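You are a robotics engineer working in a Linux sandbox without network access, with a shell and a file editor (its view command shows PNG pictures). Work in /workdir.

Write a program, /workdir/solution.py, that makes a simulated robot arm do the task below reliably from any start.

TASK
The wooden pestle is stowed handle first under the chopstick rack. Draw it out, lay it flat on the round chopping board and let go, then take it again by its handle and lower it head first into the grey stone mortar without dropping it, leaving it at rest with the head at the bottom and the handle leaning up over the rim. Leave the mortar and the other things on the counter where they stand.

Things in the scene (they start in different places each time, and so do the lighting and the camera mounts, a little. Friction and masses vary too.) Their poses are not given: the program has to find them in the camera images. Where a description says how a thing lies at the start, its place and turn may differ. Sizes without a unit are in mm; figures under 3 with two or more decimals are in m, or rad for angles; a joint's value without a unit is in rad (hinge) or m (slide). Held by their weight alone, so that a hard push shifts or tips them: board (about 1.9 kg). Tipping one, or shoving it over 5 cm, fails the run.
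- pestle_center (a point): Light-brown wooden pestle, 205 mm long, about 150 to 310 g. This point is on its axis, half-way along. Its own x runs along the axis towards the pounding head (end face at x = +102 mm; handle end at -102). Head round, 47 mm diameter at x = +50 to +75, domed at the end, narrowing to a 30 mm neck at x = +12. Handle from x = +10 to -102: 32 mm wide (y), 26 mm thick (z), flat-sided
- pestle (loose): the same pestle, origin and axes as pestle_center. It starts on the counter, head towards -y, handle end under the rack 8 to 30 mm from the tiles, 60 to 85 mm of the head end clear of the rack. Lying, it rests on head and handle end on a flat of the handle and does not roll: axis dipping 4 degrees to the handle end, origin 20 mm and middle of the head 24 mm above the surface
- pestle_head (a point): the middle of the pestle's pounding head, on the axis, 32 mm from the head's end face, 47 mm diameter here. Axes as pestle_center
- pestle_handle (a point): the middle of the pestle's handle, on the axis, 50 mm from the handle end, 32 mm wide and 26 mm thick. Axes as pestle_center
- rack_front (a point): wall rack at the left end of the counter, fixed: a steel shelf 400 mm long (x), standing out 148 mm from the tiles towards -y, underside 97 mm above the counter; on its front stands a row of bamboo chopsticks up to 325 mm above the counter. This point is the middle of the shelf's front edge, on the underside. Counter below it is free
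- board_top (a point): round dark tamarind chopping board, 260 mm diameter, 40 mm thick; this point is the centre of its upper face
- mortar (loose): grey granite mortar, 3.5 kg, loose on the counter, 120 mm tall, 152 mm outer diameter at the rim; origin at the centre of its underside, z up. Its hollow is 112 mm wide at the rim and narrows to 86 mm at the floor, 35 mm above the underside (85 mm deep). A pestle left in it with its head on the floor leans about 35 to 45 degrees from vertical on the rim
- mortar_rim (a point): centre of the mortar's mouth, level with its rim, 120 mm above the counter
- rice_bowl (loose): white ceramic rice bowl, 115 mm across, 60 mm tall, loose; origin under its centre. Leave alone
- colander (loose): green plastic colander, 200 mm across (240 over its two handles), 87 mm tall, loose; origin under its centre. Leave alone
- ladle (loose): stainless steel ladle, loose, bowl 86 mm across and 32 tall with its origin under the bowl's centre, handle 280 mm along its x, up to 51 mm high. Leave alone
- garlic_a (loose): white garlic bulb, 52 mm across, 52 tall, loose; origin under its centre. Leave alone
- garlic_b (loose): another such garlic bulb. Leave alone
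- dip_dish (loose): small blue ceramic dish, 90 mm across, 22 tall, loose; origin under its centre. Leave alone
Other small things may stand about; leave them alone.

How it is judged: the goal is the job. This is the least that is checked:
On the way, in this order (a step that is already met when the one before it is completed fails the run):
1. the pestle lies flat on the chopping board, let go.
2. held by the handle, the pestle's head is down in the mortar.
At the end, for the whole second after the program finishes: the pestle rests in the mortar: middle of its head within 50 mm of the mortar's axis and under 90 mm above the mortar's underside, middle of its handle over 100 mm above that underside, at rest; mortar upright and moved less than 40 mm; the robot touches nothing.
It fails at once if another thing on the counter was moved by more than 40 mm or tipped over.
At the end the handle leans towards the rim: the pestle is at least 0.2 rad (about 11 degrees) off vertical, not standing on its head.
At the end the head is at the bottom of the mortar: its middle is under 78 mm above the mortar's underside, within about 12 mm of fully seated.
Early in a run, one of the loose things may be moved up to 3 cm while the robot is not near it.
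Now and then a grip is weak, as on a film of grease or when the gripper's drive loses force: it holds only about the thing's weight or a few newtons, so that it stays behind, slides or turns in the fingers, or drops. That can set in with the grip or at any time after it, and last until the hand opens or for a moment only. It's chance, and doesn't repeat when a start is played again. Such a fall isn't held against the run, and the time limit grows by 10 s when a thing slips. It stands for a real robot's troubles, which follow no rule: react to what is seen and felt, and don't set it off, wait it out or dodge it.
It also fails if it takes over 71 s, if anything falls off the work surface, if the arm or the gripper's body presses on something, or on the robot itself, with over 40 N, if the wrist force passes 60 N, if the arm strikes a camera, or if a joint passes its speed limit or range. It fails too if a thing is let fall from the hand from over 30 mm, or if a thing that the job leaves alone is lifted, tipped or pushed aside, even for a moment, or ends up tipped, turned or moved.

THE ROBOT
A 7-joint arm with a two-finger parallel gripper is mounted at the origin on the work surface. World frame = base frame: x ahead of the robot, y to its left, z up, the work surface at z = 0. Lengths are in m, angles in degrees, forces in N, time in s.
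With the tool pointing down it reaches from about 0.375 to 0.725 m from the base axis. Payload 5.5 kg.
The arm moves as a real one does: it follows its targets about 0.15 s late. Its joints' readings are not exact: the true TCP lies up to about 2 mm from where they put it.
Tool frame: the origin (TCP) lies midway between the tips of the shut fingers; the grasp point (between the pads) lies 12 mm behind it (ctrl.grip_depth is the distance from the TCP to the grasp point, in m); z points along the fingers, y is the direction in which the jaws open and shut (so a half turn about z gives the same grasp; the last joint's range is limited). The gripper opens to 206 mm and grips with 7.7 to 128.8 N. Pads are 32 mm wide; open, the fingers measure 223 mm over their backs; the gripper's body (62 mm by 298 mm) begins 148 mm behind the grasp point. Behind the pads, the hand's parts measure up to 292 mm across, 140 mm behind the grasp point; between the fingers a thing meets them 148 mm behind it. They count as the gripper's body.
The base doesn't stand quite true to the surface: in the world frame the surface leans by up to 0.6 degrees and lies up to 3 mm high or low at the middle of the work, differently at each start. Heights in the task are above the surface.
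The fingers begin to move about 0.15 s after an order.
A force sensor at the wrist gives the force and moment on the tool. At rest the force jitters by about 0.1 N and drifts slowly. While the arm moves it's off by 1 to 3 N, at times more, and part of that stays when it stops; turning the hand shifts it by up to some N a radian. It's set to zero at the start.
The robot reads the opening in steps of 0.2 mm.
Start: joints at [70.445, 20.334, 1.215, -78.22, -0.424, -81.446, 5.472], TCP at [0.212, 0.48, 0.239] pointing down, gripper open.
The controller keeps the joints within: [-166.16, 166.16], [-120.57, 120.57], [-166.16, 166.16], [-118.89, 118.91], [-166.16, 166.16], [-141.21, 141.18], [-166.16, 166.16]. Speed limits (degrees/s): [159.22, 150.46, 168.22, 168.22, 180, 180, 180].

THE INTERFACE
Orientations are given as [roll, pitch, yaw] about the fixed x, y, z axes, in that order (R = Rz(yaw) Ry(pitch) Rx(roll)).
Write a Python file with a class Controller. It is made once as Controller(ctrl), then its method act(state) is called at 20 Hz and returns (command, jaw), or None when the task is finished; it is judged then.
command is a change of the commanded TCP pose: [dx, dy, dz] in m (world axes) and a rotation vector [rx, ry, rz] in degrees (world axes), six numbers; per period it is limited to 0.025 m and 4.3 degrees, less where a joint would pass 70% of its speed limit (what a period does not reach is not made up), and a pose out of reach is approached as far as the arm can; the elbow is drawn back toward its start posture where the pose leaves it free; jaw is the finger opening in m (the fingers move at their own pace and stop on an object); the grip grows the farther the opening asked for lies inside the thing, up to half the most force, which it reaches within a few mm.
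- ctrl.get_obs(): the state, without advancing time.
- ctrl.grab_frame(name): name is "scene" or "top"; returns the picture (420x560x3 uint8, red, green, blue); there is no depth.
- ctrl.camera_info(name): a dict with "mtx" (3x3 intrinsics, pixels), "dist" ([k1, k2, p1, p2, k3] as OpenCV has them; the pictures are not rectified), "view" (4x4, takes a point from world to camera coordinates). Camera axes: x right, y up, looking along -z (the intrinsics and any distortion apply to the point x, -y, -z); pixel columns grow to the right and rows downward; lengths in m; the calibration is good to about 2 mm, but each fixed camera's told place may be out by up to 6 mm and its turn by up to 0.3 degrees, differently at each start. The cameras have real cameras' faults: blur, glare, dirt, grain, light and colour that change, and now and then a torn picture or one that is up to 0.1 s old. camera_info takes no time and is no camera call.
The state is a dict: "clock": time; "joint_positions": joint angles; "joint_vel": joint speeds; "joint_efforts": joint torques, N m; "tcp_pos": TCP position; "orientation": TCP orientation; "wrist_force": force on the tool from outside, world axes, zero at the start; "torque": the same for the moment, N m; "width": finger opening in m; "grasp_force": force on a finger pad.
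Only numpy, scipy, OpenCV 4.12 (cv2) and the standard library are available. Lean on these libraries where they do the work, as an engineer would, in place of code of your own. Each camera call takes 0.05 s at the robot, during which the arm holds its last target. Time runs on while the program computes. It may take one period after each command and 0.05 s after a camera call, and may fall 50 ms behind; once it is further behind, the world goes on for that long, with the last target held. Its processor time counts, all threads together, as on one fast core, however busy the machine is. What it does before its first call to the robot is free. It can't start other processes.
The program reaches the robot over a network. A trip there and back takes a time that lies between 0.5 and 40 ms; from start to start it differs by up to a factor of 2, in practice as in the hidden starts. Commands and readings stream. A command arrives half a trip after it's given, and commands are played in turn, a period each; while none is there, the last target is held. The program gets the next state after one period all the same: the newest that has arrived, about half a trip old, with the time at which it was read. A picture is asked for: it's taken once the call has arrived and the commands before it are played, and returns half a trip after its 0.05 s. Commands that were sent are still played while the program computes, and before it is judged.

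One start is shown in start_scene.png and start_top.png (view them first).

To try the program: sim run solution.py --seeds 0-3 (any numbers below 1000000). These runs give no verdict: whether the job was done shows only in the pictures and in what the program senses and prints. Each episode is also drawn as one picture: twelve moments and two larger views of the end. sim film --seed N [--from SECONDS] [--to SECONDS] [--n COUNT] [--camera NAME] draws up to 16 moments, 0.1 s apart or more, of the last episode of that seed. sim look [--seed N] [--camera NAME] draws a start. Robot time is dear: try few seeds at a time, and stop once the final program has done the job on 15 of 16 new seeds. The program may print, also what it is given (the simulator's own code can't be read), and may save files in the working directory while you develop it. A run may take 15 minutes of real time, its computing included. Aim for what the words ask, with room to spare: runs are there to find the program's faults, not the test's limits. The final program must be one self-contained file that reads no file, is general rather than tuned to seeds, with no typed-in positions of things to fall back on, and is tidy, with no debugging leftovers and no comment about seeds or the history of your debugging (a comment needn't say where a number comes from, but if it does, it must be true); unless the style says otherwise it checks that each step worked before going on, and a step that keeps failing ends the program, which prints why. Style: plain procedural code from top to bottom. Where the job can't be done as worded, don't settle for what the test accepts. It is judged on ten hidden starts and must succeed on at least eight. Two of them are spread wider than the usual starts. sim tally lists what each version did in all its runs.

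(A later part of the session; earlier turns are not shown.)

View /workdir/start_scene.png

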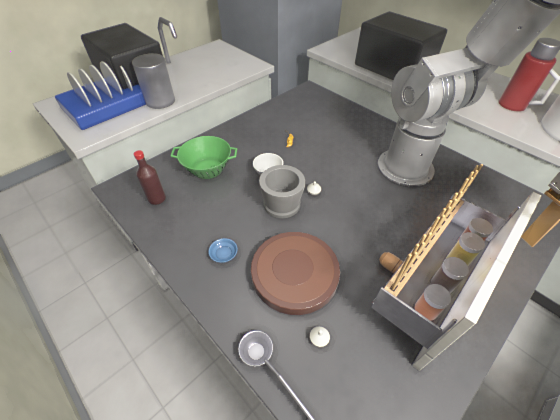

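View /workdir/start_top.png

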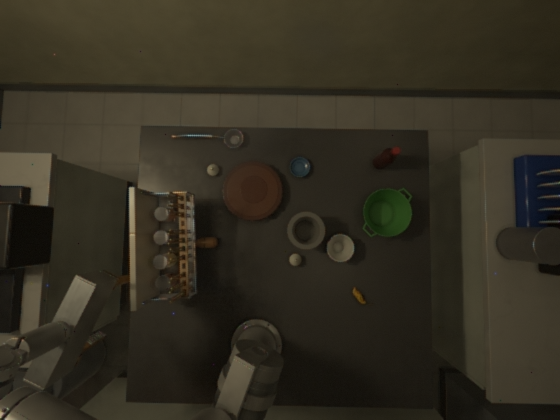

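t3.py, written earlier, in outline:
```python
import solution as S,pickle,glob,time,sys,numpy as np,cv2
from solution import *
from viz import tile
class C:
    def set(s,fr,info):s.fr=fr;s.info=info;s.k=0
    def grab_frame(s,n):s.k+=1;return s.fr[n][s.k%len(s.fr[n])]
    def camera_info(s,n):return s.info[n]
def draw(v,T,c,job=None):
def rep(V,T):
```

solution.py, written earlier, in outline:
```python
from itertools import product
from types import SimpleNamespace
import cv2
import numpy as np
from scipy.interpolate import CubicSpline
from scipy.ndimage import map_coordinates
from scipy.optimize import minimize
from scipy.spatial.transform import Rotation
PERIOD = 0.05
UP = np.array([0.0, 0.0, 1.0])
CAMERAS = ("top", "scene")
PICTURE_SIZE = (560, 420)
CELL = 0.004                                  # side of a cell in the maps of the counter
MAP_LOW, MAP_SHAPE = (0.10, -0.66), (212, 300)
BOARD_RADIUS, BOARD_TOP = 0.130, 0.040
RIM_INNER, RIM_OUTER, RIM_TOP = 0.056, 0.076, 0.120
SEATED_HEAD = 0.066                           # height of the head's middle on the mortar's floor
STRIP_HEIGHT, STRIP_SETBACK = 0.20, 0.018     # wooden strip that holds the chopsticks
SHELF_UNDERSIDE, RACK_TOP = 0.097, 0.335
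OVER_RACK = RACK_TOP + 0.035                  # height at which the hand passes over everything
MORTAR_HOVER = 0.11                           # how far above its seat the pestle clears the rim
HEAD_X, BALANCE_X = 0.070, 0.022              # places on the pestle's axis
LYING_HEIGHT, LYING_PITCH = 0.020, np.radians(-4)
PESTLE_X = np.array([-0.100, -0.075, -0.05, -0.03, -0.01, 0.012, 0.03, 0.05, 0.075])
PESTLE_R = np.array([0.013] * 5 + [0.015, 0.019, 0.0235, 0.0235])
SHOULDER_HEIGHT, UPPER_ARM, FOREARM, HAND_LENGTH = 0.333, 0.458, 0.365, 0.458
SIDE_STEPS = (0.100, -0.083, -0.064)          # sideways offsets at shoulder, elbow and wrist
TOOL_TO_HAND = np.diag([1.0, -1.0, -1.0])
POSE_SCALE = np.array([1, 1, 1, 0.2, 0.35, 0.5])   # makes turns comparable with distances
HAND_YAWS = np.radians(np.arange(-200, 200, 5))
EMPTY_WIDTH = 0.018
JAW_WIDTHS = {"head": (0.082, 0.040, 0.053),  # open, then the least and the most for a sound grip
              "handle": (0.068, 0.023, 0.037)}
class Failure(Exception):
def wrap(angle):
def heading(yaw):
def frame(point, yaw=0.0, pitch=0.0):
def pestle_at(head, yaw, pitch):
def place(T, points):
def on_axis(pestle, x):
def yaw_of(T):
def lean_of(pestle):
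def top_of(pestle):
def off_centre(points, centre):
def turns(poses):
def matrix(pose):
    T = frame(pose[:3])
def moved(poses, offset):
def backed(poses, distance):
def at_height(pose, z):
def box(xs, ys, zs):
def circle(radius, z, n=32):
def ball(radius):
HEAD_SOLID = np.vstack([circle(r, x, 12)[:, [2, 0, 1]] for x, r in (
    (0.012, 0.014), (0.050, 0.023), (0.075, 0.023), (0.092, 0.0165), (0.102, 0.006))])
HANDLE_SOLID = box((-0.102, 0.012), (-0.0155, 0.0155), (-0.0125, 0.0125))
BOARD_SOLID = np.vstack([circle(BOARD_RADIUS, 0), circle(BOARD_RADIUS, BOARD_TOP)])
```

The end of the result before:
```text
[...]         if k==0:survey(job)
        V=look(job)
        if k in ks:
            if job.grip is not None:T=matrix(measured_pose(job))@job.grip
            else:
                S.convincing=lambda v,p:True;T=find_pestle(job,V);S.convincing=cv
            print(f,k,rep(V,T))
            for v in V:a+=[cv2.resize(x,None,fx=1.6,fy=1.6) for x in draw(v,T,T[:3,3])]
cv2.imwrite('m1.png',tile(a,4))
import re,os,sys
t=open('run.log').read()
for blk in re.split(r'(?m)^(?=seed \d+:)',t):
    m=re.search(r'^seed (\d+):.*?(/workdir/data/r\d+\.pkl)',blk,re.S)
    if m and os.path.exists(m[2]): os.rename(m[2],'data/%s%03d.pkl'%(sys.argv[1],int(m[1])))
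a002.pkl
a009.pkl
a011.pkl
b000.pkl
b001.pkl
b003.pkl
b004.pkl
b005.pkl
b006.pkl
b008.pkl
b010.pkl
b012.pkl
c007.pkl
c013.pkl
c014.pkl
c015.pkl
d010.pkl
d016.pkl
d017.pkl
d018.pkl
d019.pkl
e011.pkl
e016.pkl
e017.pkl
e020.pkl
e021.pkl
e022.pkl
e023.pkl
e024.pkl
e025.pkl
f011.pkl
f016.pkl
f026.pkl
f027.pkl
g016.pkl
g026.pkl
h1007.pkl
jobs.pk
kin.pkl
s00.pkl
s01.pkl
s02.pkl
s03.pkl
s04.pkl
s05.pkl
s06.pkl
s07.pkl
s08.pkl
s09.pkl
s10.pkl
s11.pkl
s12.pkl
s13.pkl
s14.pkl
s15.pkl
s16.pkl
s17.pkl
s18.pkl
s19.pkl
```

```bash
cd /workdir && cat > t7.py <<'E'
from t3 import *
import solution as S
bf=S.best_fit;FITS=[]
def spy(views,model,*a,**k):
    T=bf(views,model,*a,**k)
    if model.__name__=='lying':FITS.append((views,T))
    return T
S.best_fit=spy
def show(job,tag):
    fs=FITS[-2:];o=[]
    for V,T in fs:
        h=place(np.linalg.inv(job.rack),on_axis(T,np.array([HEAD_X,-.1])))[:,1]
        o.append((round(explained(V,T)),convincing(V,T),h.round(3).tolist()))
    o.sort(reverse=True);print(tag,'%.2f'%(o[1][0]/max(o[0][0],1)),o)
if __name__=='__main__':
  a=[]
  for f in sorted(glob.glob('data/s*.pkl')):
    d=pickle.load(open(f,'rb'));c=C();c.set(d,{n:d[n+'_i'] for n in CAMERAS});job=Controller(c).job;job.state=d['st'];survey(job);show(job,f)
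  for f in sorted(glob.glob('data/[b-z][01]*.pkl')):
    if 'data/s' in f:continue
    R=pickle.load(open(f,'rb'))['rec'];c=C();job=Controller(c).job
    for k,r in enumerate(R[:2]):
        c.set(r['fr'],r['info']);job.state=r['st'];job.grip=r['grip']
        if k==0:survey(job)
        else: find_pestle(job,look(job))
        show(job,f+str(k))
        if '1007' in f:
            for V,T in FITS[-2:]:
                for v in V:a+=[cv2.resize(x,None,fx=1.3,fy=1.3) for x in draw(v,T,T[:3,3])]
  cv2.imwrite('m1.png',tile(a,4))
E
python3 t7.py
```

View /workdir/m1.png

```text
data/s00.pkl 0.94 [(677, np.True_, [-0.037, 0.126]), (634, np.True_, [0.097, -0.06])]
data/s01.pkl 0.88 [(289, np.True_, [-0.036, 0.133]), (254, np.True_, [0.11, -0.058])]
data/s02.pkl 0.92 [(268, np.True_, [-0.039, 0.129]), (247, np.True_, [0.105, -0.063])]
data/s03.pkl 0.92 [(634, np.True_, [-0.044, 0.126]), (584, np.True_, [0.098, -0.069])]
data/s04.pkl 0.91 [(519, np.True_, [-0.035, 0.13]), (474, np.True_, [0.107, -0.06])]
data/s05.pkl 0.90 [(678, np.True_, [-0.043, 0.126]), (612, np.True_, [0.097, -0.069])]
data/s06.pkl 0.88 [(442, np.True_, [-0.039, 0.131]), (390, np.True_, [0.111, -0.059])]
data/s07.pkl 0.94 [(735, np.True_, [-0.037, 0.127]), (690, np.True_, [0.094, -0.059])]
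data/s08.pkl 0.92 [(429, np.True_, [-0.038, 0.132]), (396, np.True_, [0.103, -0.062])]
data/s09.pkl 0.90 [(196, np.True_, [-0.04, 0.126]), (176, np.True_, [0.104, -0.062])]
data/s10.pkl 0.93 [(824, np.True_, [-0.04, 0.129]), (763, np.True_, [0.104, -0.066])]
data/s11.pkl 0.94 [(304, np.True_, [-0.043, 0.122]), (286, np.True_, [0.099, -0.064])]
data/s12.pkl 0.93 [(1126, np.True_, [-0.043, 0.126]), (1048, np.True_, [0.102, -0.068])]
data/s13.pkl 0.90 [(838, np.True_, [-0.045, 0.125]), (751, np.True_, [0.098, -0.07])]
data/s14.pkl 0.90 [(633, np.True_, [-0.04, 0.128]), (569, np.True_, [0.105, -0.065])]
data/s15.pkl 0.91 [(294, np.True_, [-0.038, 0.128]), (267, np.True_, [0.103, -0.062])]
data/s16.pkl 0.94 [(1205, np.True_, [-0.043, 0.12]), (1128, np.True_, [0.098, -0.067])]
data/s17.pkl 0.87 [(992, np.True_, [-0.041, 0.122]), (863, np.True_, [0.094, -0.065])]
data/s18.pkl 0.87 [(190, np.True_, [-0.033, 0.134]), (165, np.True_, [0.114, -0.053])]
data/s19.pkl 0.90 [(201, np.True_, [-0.04, 0.128]), (180, np.True_, [0.103, -0.063])]
data/b000.pkl0 0.94 [(691, np.True_, [-0.037, 0.127]), (649, np.True_, [0.098, -0.06])]
data/b000.pkl1 0.97 [(513, np.True_, [-0.037, 0.125]), (496, np.True_, [0.097, -0.06])]
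data/b001.pkl0 0.89 [(289, np.True_, [-0.036, 0.133]), (257, np.True_, [0.113, -0.057])]
data/b001.pkl1 0.89 [(185, np.True_, [-0.035, 0.135]), (165, np.True_, [0.112, -0.057])]
data/b003.pkl0 0.93 [(635, np.True_, [-0.044, 0.125]), (589, np.True_, [0.097, -0.07])]
data/b003.pkl1 0.93 [(625, np.True_, [-0.044, 0.125]), (580, np.True_, [0.099, -0.068])]
data/b004.pkl0 0.91 [(500, np.True_, [-0.035, 0.13]), (457, np.True_, [0.107, -0.06])]
data/b004.pkl1 0.91 [(490, np.True_, [-0.034, 0.13]), (446, np.True_, [0.107, -0.06])]
data/b005.pkl0 0.91 [(744, np.True_, [-0.047, 0.122]), (675, np.True_, [0.093, -0.072])]
data/b005.pkl1 0.92 [(538, np.True_, [-0.046, 0.123]), (493, np.True_, [0.095, -0.072])]
data/b006.pkl0 0.90 [(432, np.True_, [-0.039, 0.131]), (388, np.True_, [0.11, -0.059])]
data/b006.pkl1 0.89 [(328, np.True_, [-0.038, 0.132]), (293, np.True_, [0.112, -0.057])]
data/b008.pkl0 0.92 [(440, np.True_, [-0.037, 0.132]), (404, np.True_, [0.103, -0.062])]
data/b008.pkl1 0.91 [(388, np.True_, [-0.037, 0.133]), (355, np.True_, [0.103, -0.063])]
data/b010.pkl0 0.92 [(810, np.True_, [-0.04, 0.129]), (748, np.True_, [0.104, -0.066])]
data/b010.pkl1 0.92 [(682, np.True_, [-0.04, 0.128]), (629, np.True_, [0.104, -0.066])]
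data/b012.pkl0 0.93 [(1133, np.True_, [-0.042, 0.127]), (1055, np.True_, [0.101, -0.068])]
data/b012.pkl1 0.93 [(847, np.True_, [-0.042, 0.127]), (791, np.True_, [0.101, -0.069])]
data/c007.pkl0 0.94 [(728, np.True_, [-0.036, 0.127]), (685, np.True_, [0.096, -0.059])]
data/c007.pkl1 0.94 [(672, np.True_, [-0.037, 0.127]), (631, np.True_, [0.095, -0.06])]
data/c013.pkl0 0.91 [(817, np.True_, [-0.045, 0.125]), (741, np.True_, [0.099, -0.071])]
data/c013.pkl1 0.93 [(487, np.True_, [-0.045, 0.125]), (455, np.True_, [0.099, -0.071])]
data/c014.pkl0 0.90 [(632, np.True_, [-0.039, 0.129]), (570, np.True_, [0.105, -0.064])]
data/c014.pkl1 0.91 [(469, np.True_, [-0.04, 0.128]), (428, np.True_, [0.104, -0.065])]
data/c015.pkl0 0.91 [(301, np.True_, [-0.039, 0.128]), (273, np.True_, [0.107, -0.058])]
data/c015.pkl1 0.90 [(270, np.True_, [-0.037, 0.129]), (244, np.True_, [0.107, -0.058])]
data/d010.pkl0 0.92 [(811, np.True_, [-0.04, 0.128]), (746, np.True_, [0.103, -0.066])]
data/d010.pkl1 0.92 [(684, np.True_, [-0.04, 0.128]), (628, np.True_, [0.103, -0.066])]
data/d016.pkl0 0.94 [(1181, np.True_, [-0.041, 0.123]), (1105, np.True_, [0.101, -0.066])]
data/d016.pkl1 0.90 [(1122, np.True_, [-0.042, 0.122]), (1010, np.True_, [0.103, -0.067])]
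data/d017.pkl0 0.89 [(983, np.True_, [-0.04, 0.122]), (873, np.True_, [0.098, -0.065])]
data/d017.pkl1 0.90 [(886, np.True_, [-0.041, 0.122]), (793, np.True_, [0.102, -0.067])]
data/d018.pkl0 0.90 [(177, np.True_, [-0.032, 0.136]), (160, np.True_, [0.117, -0.053])]
data/d018.pkl1 0.90 [(136, np.True_, [-0.033, 0.135]), (123, np.True_, [0.116, -0.054])]
data/d019.pkl0 0.90 [(200, np.True_, [-0.04, 0.128]), (179, np.True_, [0.109, -0.061])]
data/d019.pkl1 0.89 [(171, np.True_, [-0.039, 0.128]), (153, np.True_, [0.106, -0.06])]
data/e011.pkl0 0.94 [(308, np.True_, [-0.039, 0.126]), (291, np.True_, [0.097, -0.064])]
data/e011.pkl1 0.95 [(239, np.True_, [-0.042, 0.123]), (227, np.True_, [0.097, -0.064])]
data/e016.pkl0 0.88 [(1171, np.True_, [-0.042, 0.123]), (1029, np.True_, [0.104, -0.065])]
data/e016.pkl1 0.91 [(1140, np.True_, [-0.042, 0.121]), (1034, np.True_, [0.103, -0.066])]
data/e017.pkl0 0.89 [(987, np.True_, [-0.041, 0.121]), (879, np.True_, [0.1, -0.064])]
data/e017.pkl1 0.89 [(882, np.True_, [-0.041, 0.122]), (789, np.True_, [0.102, -0.067])]
data/e020.pkl0 0.86 [(221, np.True_, [-0.041, 0.126]), (189, np.True_, [0.103, -0.064])]
data/e020.pkl1 0.87 [(166, np.True_, [-0.042, 0.126]), (144, np.True_, [0.1, -0.067])]
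data/e021.pkl0 0.93 [(857, np.True_, [-0.039, 0.13]), (797, np.True_, [0.102, -0.061])]
data/e021.pkl1 0.93 [(834, np.True_, [-0.039, 0.131]), (775, np.True_, [0.1, -0.062])]
data/e022.pkl0 0.94 [(562, np.True_, [-0.037, 0.124]), (528, np.True_, [0.104, -0.062])]
data/e022.pkl1 0.92 [(667, np.True_, [-0.036, 0.125]), (614, np.True_, [0.107, -0.062])]
data/e023.pkl0 0.89 [(263, np.True_, [-0.038, 0.128]), (235, np.True_, [0.099, -0.065])]
data/e023.pkl1 0.92 [(352, np.True_, [-0.038, 0.129]), (325, np.True_, [0.1, -0.064])]
data/e024.pkl0 0.89 [(285, np.True_, [-0.038, 0.127]), (255, np.True_, [0.109, -0.06])]
data/e024.pkl1 0.90 [(282, np.True_, [-0.037, 0.128]), (254, np.True_, [0.109, -0.06])]
data/e025.pkl0 0.92 [(563, np.True_, [-0.036, 0.13]), (519, np.True_, [0.095, -0.059])]
data/e025.pkl1 0.92 [(534, np.True_, [-0.036, 0.129]), (492, np.True_, [0.094, -0.059])]
data/f011.pkl0 0.94 [(325, np.True_, [-0.04, 0.126]), (307, np.True_, [0.098, -0.064])]
data/f011.pkl1 0.95 [(320, np.True_, [-0.039, 0.126]), (304, np.True_, [0.098, -0.064])]
data/f016.pkl0 0.90 [(1165, np.True_, [-0.041, 0.123]), (1043, np.True_, [0.104, -0.065])]
data/f016.pkl1 0.92 [(1111, np.True_, [-0.042, 0.121]), (1017, np.True_, [0.103, -0.066])]
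data/f026.pkl0 0.91 [(815, np.True_, [-0.036, 0.132]), (745, np.True_, [0.105, -0.059])]
data/f026.pkl1 0.92 [(825, np.True_, [-0.036, 0.132]), (762, np.True_, [0.106, -0.06])]
data/f027.pkl0 0.92 [(236, np.True_, [-0.035, 0.129]), (217, np.True_, [0.102, -0.056])]
data/f027.pkl1 0.92 [(204, np.True_, [-0.034, 0.129]), (187, np.True_, [0.098, -0.058])]
data/g016.pkl0 0.90 [(1165, np.True_, [-0.041, 0.123]), (1043, np.True_, [0.104, -0.065])]
data/g016.pkl1 0.91 [(1119, np.True_, [-0.042, 0.121]), (1014, np.True_, [0.103, -0.066])]
data/g026.pkl0 0.91 [(815, np.True_, [-0.036, 0.132]), (745, np.True_, [0.105, -0.059])]
data/g026.pkl1 0.92 [(833, np.True_, [-0.036, 0.132]), (767, np.True_, [0.106, -0.06])]
data/h1007.pkl0 0.91 [(920, np.True_, [0.109, -0.06]), (840, np.True_, [-0.033, 0.13])]
data/h1007.pkl1 0.92 [(868, np.True_, [0.109, -0.059]), (802, np.True_, [-0.033, 0.131])]
```

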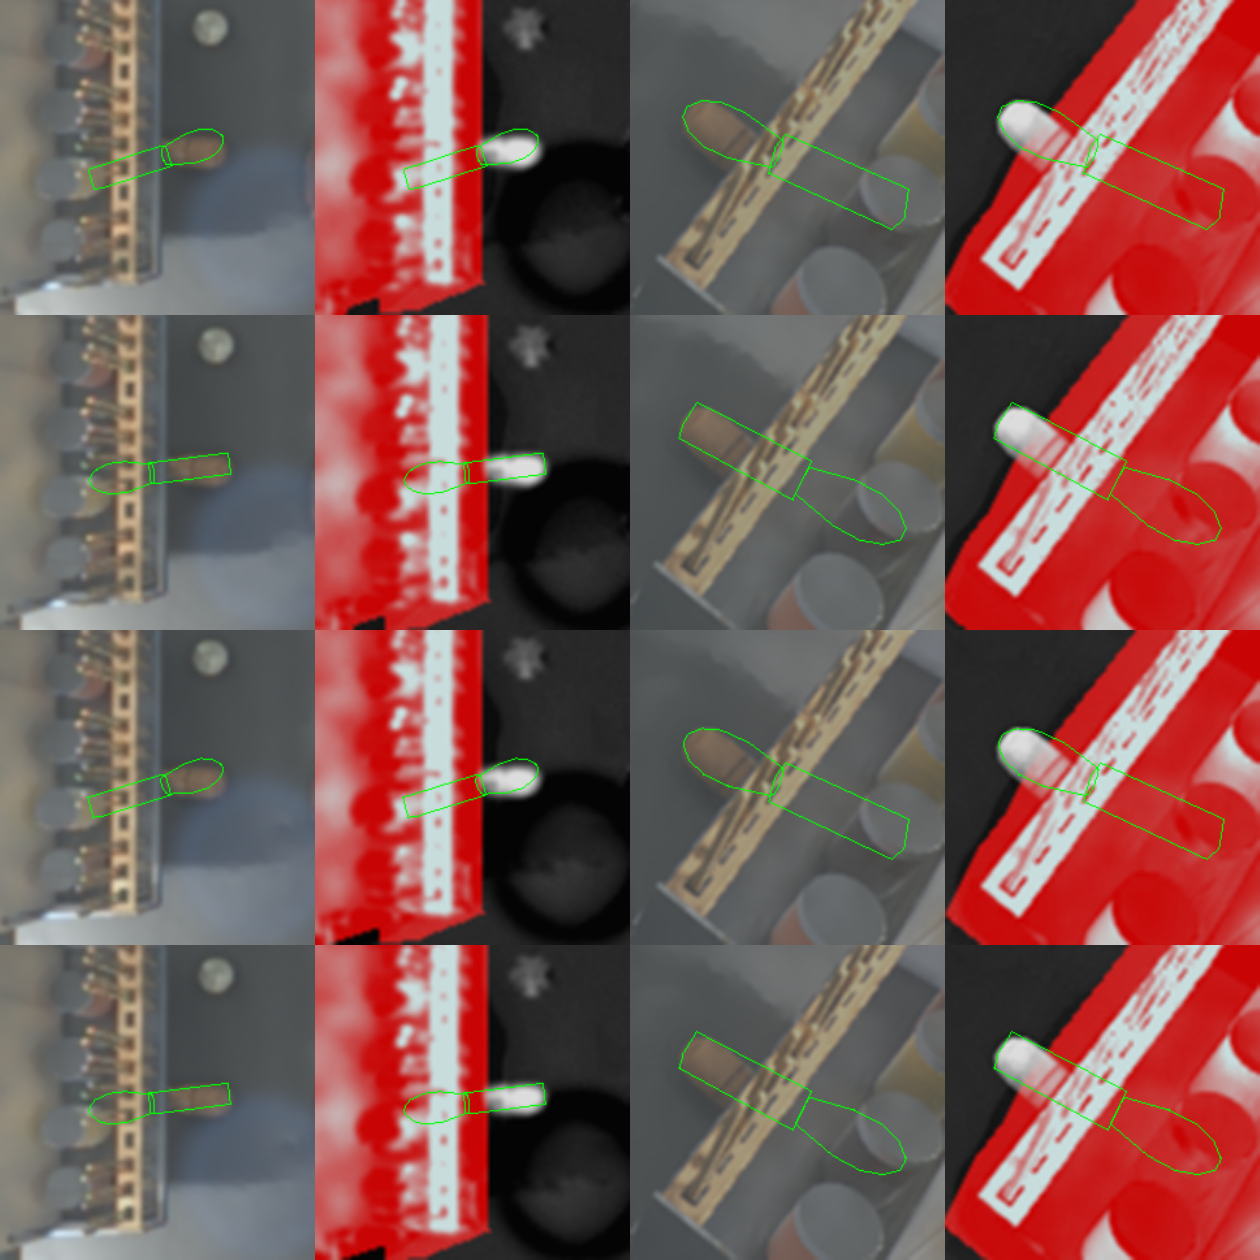

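```bash
cd /workdir && cat > t8.py <<'E'
from t7 import *
R=pickle.load(open('data/h1007.pkl','rb'))['rec'];c=C();job=Controller(c).job
r=R[0];c.set(r['fr'],r['info']);job.state=r['st'];survey(job)
print(job.camera_shift,job.board,np.degrees(yaw_of(job.rack)),job.rack[:3,3])
V,T=FITS[-2]
for V,T in FITS[-2:]:print(rep(V,T),explained(V,T))
T=[T for V,T in FITS[-2:] if T[1,0]<0][0];h=on_axis(T,HEAD_X)
for VV in (V,V[:1],V[1:]):
  for yaw in range(-110,-60,5):
    p=climb(lambda p:explained(VV,resting_pestle(job,*p,np.radians(yaw))),h[:2],np.array([.004,.004]))
    print(len(VV),VV[0].name,yaw,p.round(4),round(explained(VV,resting_pestle(job,*p,np.radians(yaw)))))
a=[]
for v in V:
    im=np.clip(v.rgb*90,0,255).astype(np.uint8)[...,::-1].copy();im=cv2.resize(im,None,fx=2,fy=2)
    for s in (BOARD_SOLID+job.board,circle(RIM_OUTER,RIM_TOP)+job.mortar):cv2.polylines(im,[cv2.convexHull(((project(v,s)+.5)*2*8-4).astype(np.int32))],True,(0,255,0),1,shift=3)
    a.append(im)
cv2.imwrite('m1.png',np.vstack(a))
E
python3 t8.py
```

View /workdir/m1.png

```text
{'top': array([-0.004, -0.   ,  0.   ]), 'scene': array([0.006, 0.   , 0.   ])} [ 0.469 -0.031  0.   ] 1.3 [0.528 0.29  0.   ]
(array([0.519, 0.256, 0.025]), -73, 94, [(187, 0.91), (194, 0.93)]) 839.6943
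(array([0.495, 0.398, 0.025]), 97, 94, [(154, 1.0), (184, 0.97)]) 919.5479
2 top -110 [0.52  0.257] 664
2 top -105 [0.514 0.256] 705
2 top -100 [0.516 0.258] 735
2 top -95 [0.513 0.255] 771
2 top -90 [0.515 0.257] 799
2 top -85 [0.516 0.257] 817
2 top -80 [0.517 0.257] 835
2 top -75 [0.519 0.256] 839
2 top -70 [0.518 0.257] 835
2 top -65 [0.518 0.256] 816
1 top -110 [0.504 0.255] 418
1 top -105 [0.506 0.254] 446
1 top -100 [0.507 0.253] 464
1 top -95 [0.508 0.253] 475
1 top -90 [0.509 0.253] 477
1 top -85 [0.509 0.253] 466
1 top -80 [0.511 0.253] 447
1 top -75 [0.511 0.253] 420
1 top -70 [0.512 0.256] 385
1 top -65 [0.512 0.256] 353
1 scene -110 [0.525 0.257] 512
1 scene -105 [0.525 0.257] 517
1 scene -100 [0.524 0.257] 518
1 scene -95 [0.524 0.257] 521
1 scene -90 [0.523 0.257] 520
1 scene -85 [0.523 0.258] 519
1 scene -80 [0.522 0.257] 518
1 scene -75 [0.522 0.257] 513
1 scene -70 [0.521 0.257] 506
1 scene -65 [0.521 0.256] 499
```

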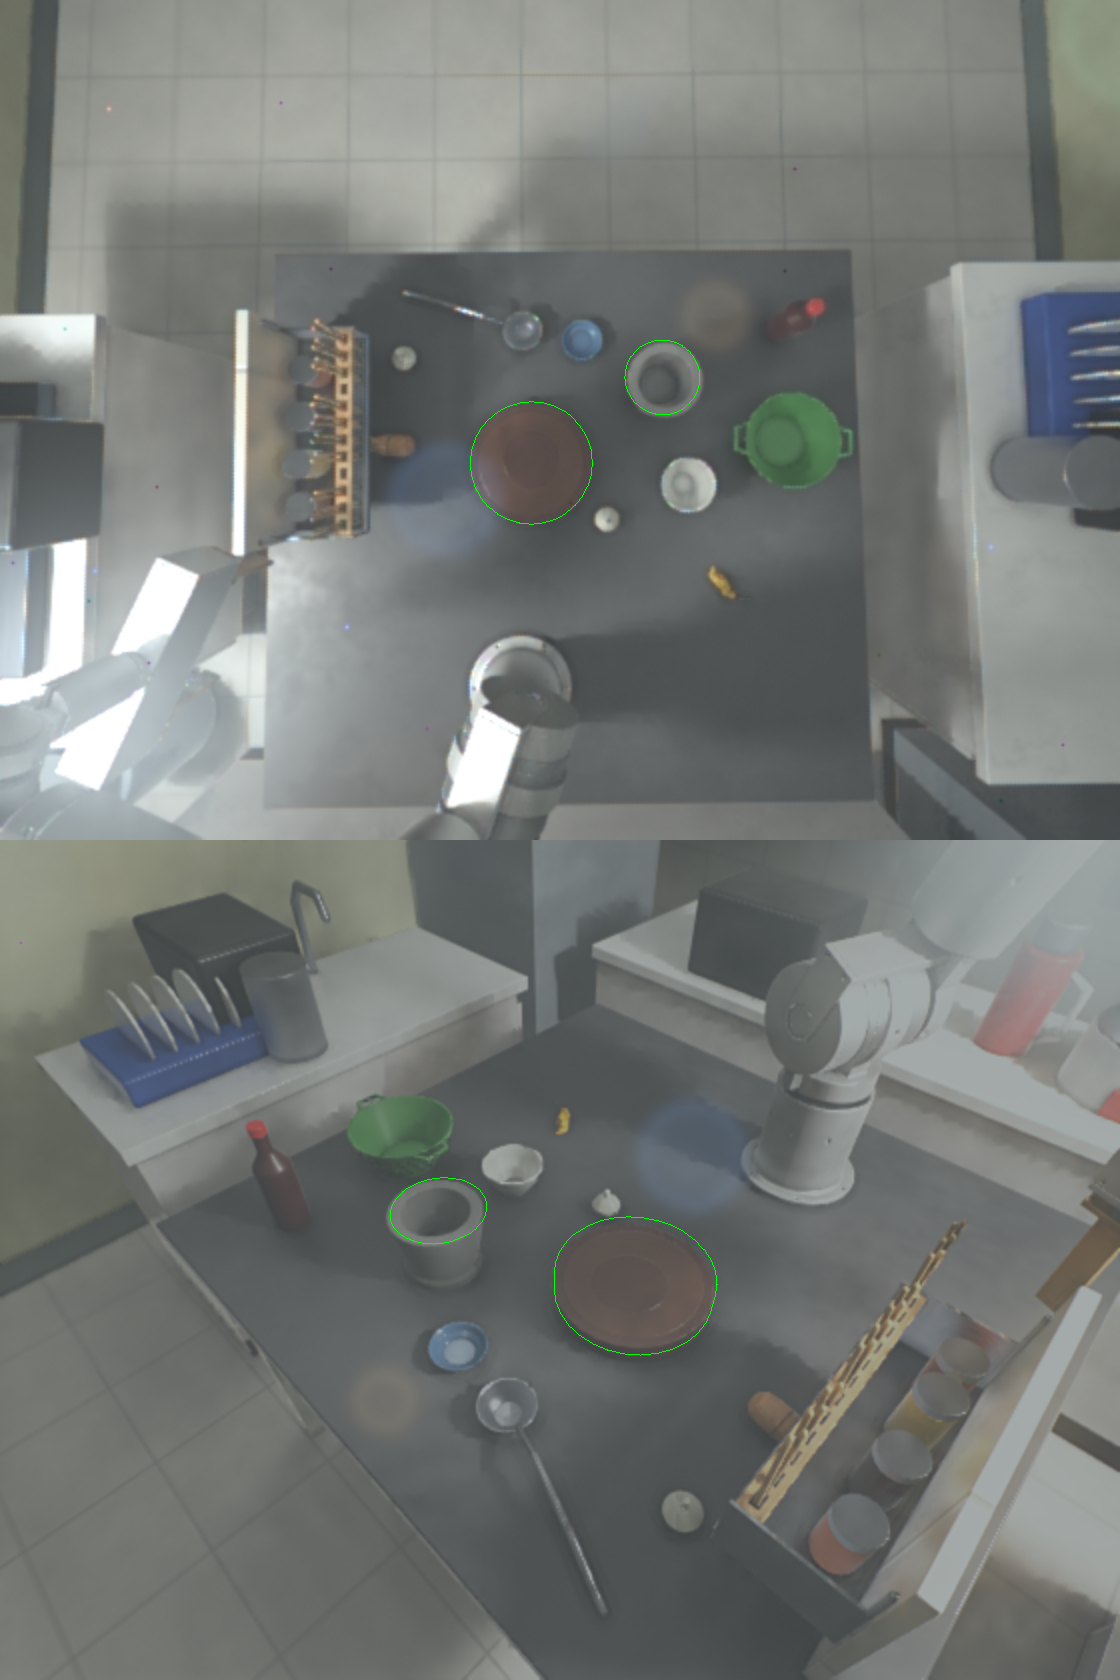

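```bash
cd /workdir && cat > t9.py <<'E'
from t3 import *
import solution as S
fp=S.find_pestle
def spy(job,V):
    job.V=V;return fp(job,V)
S.find_pestle=spy
def starts():
  for f in sorted(glob.glob('data/s*.pkl')):
    d=pickle.load(open(f,'rb'));c=C();c.set(d,{n:d[n+'_i'] for n in CAMERAS});job=Controller(c).job;job.state=d['st'];yield f,job
  for f in sorted(glob.glob('data/e02*.pkl')+glob.glob('data/f02*.pkl')+glob.glob('data/[h-r]1*.pkl')):
    r=pickle.load(open(f,'rb'))['rec'][0];c=C();job=Controller(c).job;c.set(r['fr'],r['info']);job.state=r['st'];yield f,job
def mort(v,job):
    g=np.log(v.rgb.min(axis=2)+.2);g=cv2.GaussianBlur(g,(0,0),.7)
    def sc(p):
        def ring(r):
            uv=project(v,circle(r,RIM_TOP,90)+(*p,0));return map_coordinates(g,uv.T[::-1],order=1)
        return (np.tanh(5*(ring(RIM_INNER+.004)-ring(RIM_INNER-.004)))+np.tanh(5*(ring(RIM_OUTER-.004)-ring(RIM_OUTER+.004)))).mean()
    return climb(sc,job.mortar[:2],np.array([.003,.003]))
if __name__=='__main__':
  rows=[]
  for f,job in starts():
    T=survey(job);V=job.V
    if T[1,0]>0:h=on_axis(T,-.07);y=yaw_of(T)+np.pi
    else:h=on_axis(T,HEAD_X);y=yaw_of(T)
    pt=climb(lambda p:explained(V[:1],resting_pestle(job,*p)),np.r_[h[:2],y],np.array([.004,.004,.1]))
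    ps=climb(lambda p:explained(V[1:],resting_pestle(job,*p,pt[2])),h[:2],np.array([.004,.004]))
    sh=(job.camera_shift['scene']-job.camera_shift['top'])[:2]
    r=np.r_[sh,ps-pt[:2],mort(V[1],job)-mort(V[0],job)]*1000;rows.append(r)
    print(f,'shift',r[:2].round(),'pestle',r[2:4].round(),'mortar',r[4:].round(),'yaw joint/top rel rack',np.degrees(wrap(np.array([y,pt[2]])-yaw_of(job.rack)+np.pi/2)).round())
  print(np.mean(rows,0),np.std(rows,0))
E
python3 t9.py
```

```text
data/s00.pkl shift [17.  4.] pestle [-0. -4.] mortar [ 3. -0.] yaw joint/top rel rack [-16. -17.]
data/s01.pkl shift [-9.  7.] pestle [0. 0.] mortar [1. 5.] yaw joint/top rel rack [4. 2.]
data/s02.pkl shift [  6. -10.] pestle [0. 0.] mortar [2. 3.] yaw joint/top rel rack [-9. -9.]
data/s03.pkl shift [-2. -4.] pestle [-1.  2.] mortar [5. 6.] yaw joint/top rel rack [-0.  1.]
data/s04.pkl shift [5. 4.] pestle [-1.  5.] mortar [4. 1.] yaw joint/top rel rack [13. 13.]
data/s05.pkl shift [-0.  3.] pestle [-1.  0.] mortar [3. 1.] yaw joint/top rel rack [-4. -2.]
data/s06.pkl shift [-3. -4.] pestle [-0.  0.] mortar [ 2. -3.] yaw joint/top rel rack [2. 2.]
data/s07.pkl shift [ 8. -5.] pestle [ 3. -1.] mortar [5. 0.] yaw joint/top rel rack [-16. -17.]
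data/s08.pkl shift [-3. -3.] pestle [ 3. -2.] mortar [ 2. -0.] yaw joint/top rel rack [-1. -4.]
data/s09.pkl shift [ 8. -3.] pestle [1. 0.] mortar [ 1. -0.] yaw joint/top rel rack [11. 10.]
data/s10.pkl shift [ 2. -4.] pestle [ 0. -1.] mortar [4. 0.] yaw joint/top rel rack [6. 6.]
data/s11.pkl shift [-6. -4.] pestle [0. 0.] mortar [ 0. -3.] yaw joint/top rel rack [-14. -14.]
data/s12.pkl shift [-4.  2.] pestle [-1. -2.] mortar [-3. -0.] yaw joint/top rel rack [5. 6.]
data/s13.pkl shift [8. 2.] pestle [-1.  0.] mortar [2. 2.] yaw joint/top rel rack [4. 4.]
data/s14.pkl shift [-3. -2.] pestle [-0. -1.] mortar [1. 1.] yaw joint/top rel rack [8. 9.]
data/s15.pkl shift [-1. -1.] pestle [0. 0.] mortar [2. 5.] yaw joint/top rel rack [12. 10.]
data/s16.pkl shift [ -3. -11.] pestle [ 0. -1.] mortar [2. 3.] yaw joint/top rel rack [16. 14.]
data/s17.pkl shift [-6.  7.] pestle [ 2. -0.] mortar [7. 2.] yaw joint/top rel rack [17. 16.]
data/s18.pkl shift [-0. -3.] pestle [-1. -2.] mortar [2. 3.] yaw joint/top rel rack [9. 5.]
data/s19.pkl shift [10.  2.] pestle [-0.  0.] mortar [3. 0.] yaw joint/top rel rack [ 9. 10.]
data/e020.pkl shift [ 0. -3.] pestle [ 4. -1.] mortar [-2. -3.] yaw joint/top rel rack [-11. -11.]
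data/e021.pkl shift [11.  8.] pestle [ 1. -1.] mortar [ 3. -2.] yaw joint/top rel rack [-5. -5.]
data/e022.pkl shift [ 7. -6.] pestle [2. 2.] mortar [4. 2.] yaw joint/top rel rack [19. 16.]
data/e023.pkl shift [ 7. -8.] pestle [ 2. -1.] mortar [ 3. -1.] yaw joint/top rel rack [-10. -11.]
data/e024.pkl shift [-3.  5.] pestle [-0.  1.] mortar [4. 1.] yaw joint/top rel rack [14. 14.]
data/e025.pkl shift [-3. -0.] pestle [0. 1.] mortar [-2. -1.] yaw joint/top rel rack [-10. -11.]
data/f026.pkl shift [-10.  -7.] pestle [-1.  1.] mortar [4. 1.] yaw joint/top rel rack [-7. -8.]
data/f027.pkl shift [ 2. -8.] pestle [3. 2.] mortar [5. 3.] yaw joint/top rel rack [-14. -14.]
data/h1007.pkl shift [10.  0.] pestle [15.  4.] mortar [13.  6.] yaw joint/top rel rack [ 6. -3.]
[ 1.611 -1.443  1.023  0.134  2.783  1.026] [6.476 5.028 2.98  1.813 2.935 2.366]
```

```bash
cd /workdir && cat > t10.py <<'E'
from t9 import *
for f in ['data/h1007.pkl']+sorted(glob.glob('data/e02*.pkl')):
  J=pickle.load(open(f,'rb'));R=J['rec'];c=C();job=Controller(c).job;job.camera_shift={n:np.zeros(3) for n in CAMERAS}
  for r in R[:3]:
    job.state=r['st'];o=[]
    for n in CAMERAS:
      g=None if n=='top' else b
      for fr in r['fr'][n]:
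        c.set({n:[fr]},r['info']);v=take_view(job,n);b=find_board(v,g);o.append((n[0],None if b is None else (b[:2]*1000).round().tolist()))
    print(f,round(r['st']['clock'],1),o)
R=pickle.load(open('data/h1007.pkl','rb'))['rec'];r=R[0];c.set(r['fr'],r['info']);job.state=r['st'];a=[]
for n in CAMERAS:
    v=take_view(job,n);b=find_board(v,None if n=='top' else b);w=window_round(v,BOARD_SOLID+b,14)
    red=cv2.GaussianBlur((v.rgb[...,0]-v.rgb[...,1])[w],(0,0),.8)/(v.rgb[w][...,0]+.3)
    for im in (np.clip(v.rgb[w]*140,0,255)[...,::-1],np.dstack([np.clip(red/np.median(red[red>.03])*150+50,0,255)]*3)):
        im=cv2.resize(im.astype(np.uint8),None,fx=4,fy=4,interpolation=cv2.INTER_CUBIC)
        for s in (BOARD_SOLID+b,):cv2.polylines(im,[cv2.convexHull(((project(v,s)-(w[1].start,w[0].start)+.5)*4*8-4).astype(np.int32))],True,(0,255,0),1,shift=3)
        a.append(cv2.resize(im,(450,400)))
cv2.imwrite('m1.png',tile(a,2))
E
python3 t10.py
```

View /workdir/m1.png

```text
data/h1007.pkl 0.0 [('t', [472.0, -31.0]), ('t', [472.0, -31.0]), ('t', [472.0, -31.0]), ('s', [466.0, -29.0]), ('s', [466.0, -29.0]), ('s', [466.0, -29.0])]
data/h1007.pkl 3.4 [('t', [486.0, -41.0]), ('t', [486.0, -43.0]), ('t', [486.0, -42.0]), ('s', [482.0, -39.0]), ('s', [483.0, -39.0]), ('s', [482.0, -39.0])]
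data/h1007.pkl 13.4 [('t', [633.0, 464.0]), ('t', [631.0, 482.0]), ('t', [630.0, 481.0]), ('s', None), ('s', None), ('s', None)]
data/e020.pkl 0.0 [('t', [458.0, -123.0]), ('t', [458.0, -123.0]), ('t', [458.0, -123.0]), ('t', [458.0, -122.0]), ('s', [458.0, -119.0]), ('s', [458.0, -119.0]), ('s', [458.0, -119.0])]
data/e020.pkl 6.2 [('t', [459.0, -146.0]), ('t', [458.0, -145.0]), ('t', [459.0, -147.0]), ('s', [456.0, -143.0]), ('s', [456.0, -143.0]), ('s', [456.0, -143.0])]
data/e020.pkl 15.5 [('t', [458.0, -146.0]), ('t', [457.0, -147.0]), ('t', [458.0, -147.0]), ('s', [457.0, -143.0]), ('s', [457.0, -143.0]), ('s', [457.0, -143.0])]
data/e021.pkl 0.0 [('t', [547.0, -100.0]), ('t', [547.0, -100.0]), ('t', [547.0, -100.0]), ('s', [537.0, -107.0]), ('s', [536.0, -108.0]), ('s', [536.0, -108.0])]
data/e021.pkl 5.8 [('t', [565.0, -124.0]), ('t', [564.0, -124.0]), ('t', [565.0, -124.0]), ('s', [553.0, -132.0]), ('s', [552.0, -132.0]), ('s', [553.0, -132.0])]
data/e021.pkl 15.3 [('t', [564.0, -124.0]), ('t', [563.0, -125.0]), ('t', [563.0, -125.0]), ('s', [549.0, -135.0]), ('s', [551.0, -134.0]), ('s', [549.0, -135.0])]
data/e022.pkl 0.0 [('t', [574.0, -145.0]), ('t', [574.0, -145.0]), ('t', [574.0, -145.0]), ('s', [566.0, -138.0]), ('s', [566.0, -138.0]), ('s', [566.0, -138.0])]
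data/e022.pkl 5.9 [('t', None), ('t', [624.0, 308.0]), ('t', None), ('s', [584.0, -148.0]), ('s', [584.0, -148.0]), ('s', [584.0, -148.0])]
data/e022.pkl 14.8 [('t', [593.0, -155.0]), ('t', [593.0, -155.0]), ('t', [593.0, -155.0]), ('s', [585.0, -149.0]), ('s', [584.0, -149.0]), ('s', [584.0, -149.0])]
data/e023.pkl 0.0 [('t', [621.0, -70.0]), ('t', [620.0, -69.0]), ('t', [621.0, -69.0]), ('s', [614.0, -62.0]), ('s', [614.0, -62.0]), ('s', [614.0, -61.0])]
data/e023.pkl 4.5 [('t', [631.0, -90.0]), ('t', [631.0, -90.0]), ('t', [631.0, -90.0]), ('s', [625.0, -83.0]), ('s', [624.0, -83.0]), ('s', [624.0, -83.0])]
data/e023.pkl 14.3 [('t', [632.0, -88.0]), ('t', [632.0, -88.0]), ('t', [632.0, -88.0]), ('s', [624.0, -84.0]), ('s', [624.0, -84.0]), ('s', [624.0, -84.0])]
data/e024.pkl 0.0 [('t', [422.0, -69.0]), ('t', [422.0, -68.0]), ('t', [422.0, -69.0]), ('s', [425.0, -74.0]), ('s', [425.0, -74.0]), ('s', [425.0, -74.0])]
data/e024.pkl 5.7 [('t', [414.0, -99.0]), ('t', [414.0, -99.0]), ('t', [414.0, -99.0]), ('s', [415.0, -102.0]), ('s', [416.0, -101.0]), ('s', [416.0, -101.0])]
data/e024.pkl 15.4 [('t', [413.0, -96.0]), ('t', [413.0, -96.0]), ('t', [412.0, -97.0]), ('s', [414.0, -102.0]), ('s', [414.0, -102.0]), ('s', [415.0, -102.0])]
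data/e025.pkl 0.0 [('t', [630.0, 46.0]), ('t', [631.0, 46.0]), ('t', [631.0, 46.0]), ('s', [634.0, 47.0]), ('s', [634.0, 47.0]), ('s', [634.0, 47.0])]
data/e025.pkl 5.3 [('t', [646.0, 33.0]), ('t', [647.0, 34.0]), ('t', [647.0, 34.0]), ('s', [651.0, 34.0]), ('s', [650.0, 34.0]), ('s', [651.0, 34.0])]
data/e025.pkl 14.7 [('t', [648.0, 35.0]), ('t', [648.0, 34.0]), ('t', [647.0, 32.0]), ('s', [649.0, 32.0]), ('s', [650.0, 32.0]), ('s', [650.0, 32.0])]
```

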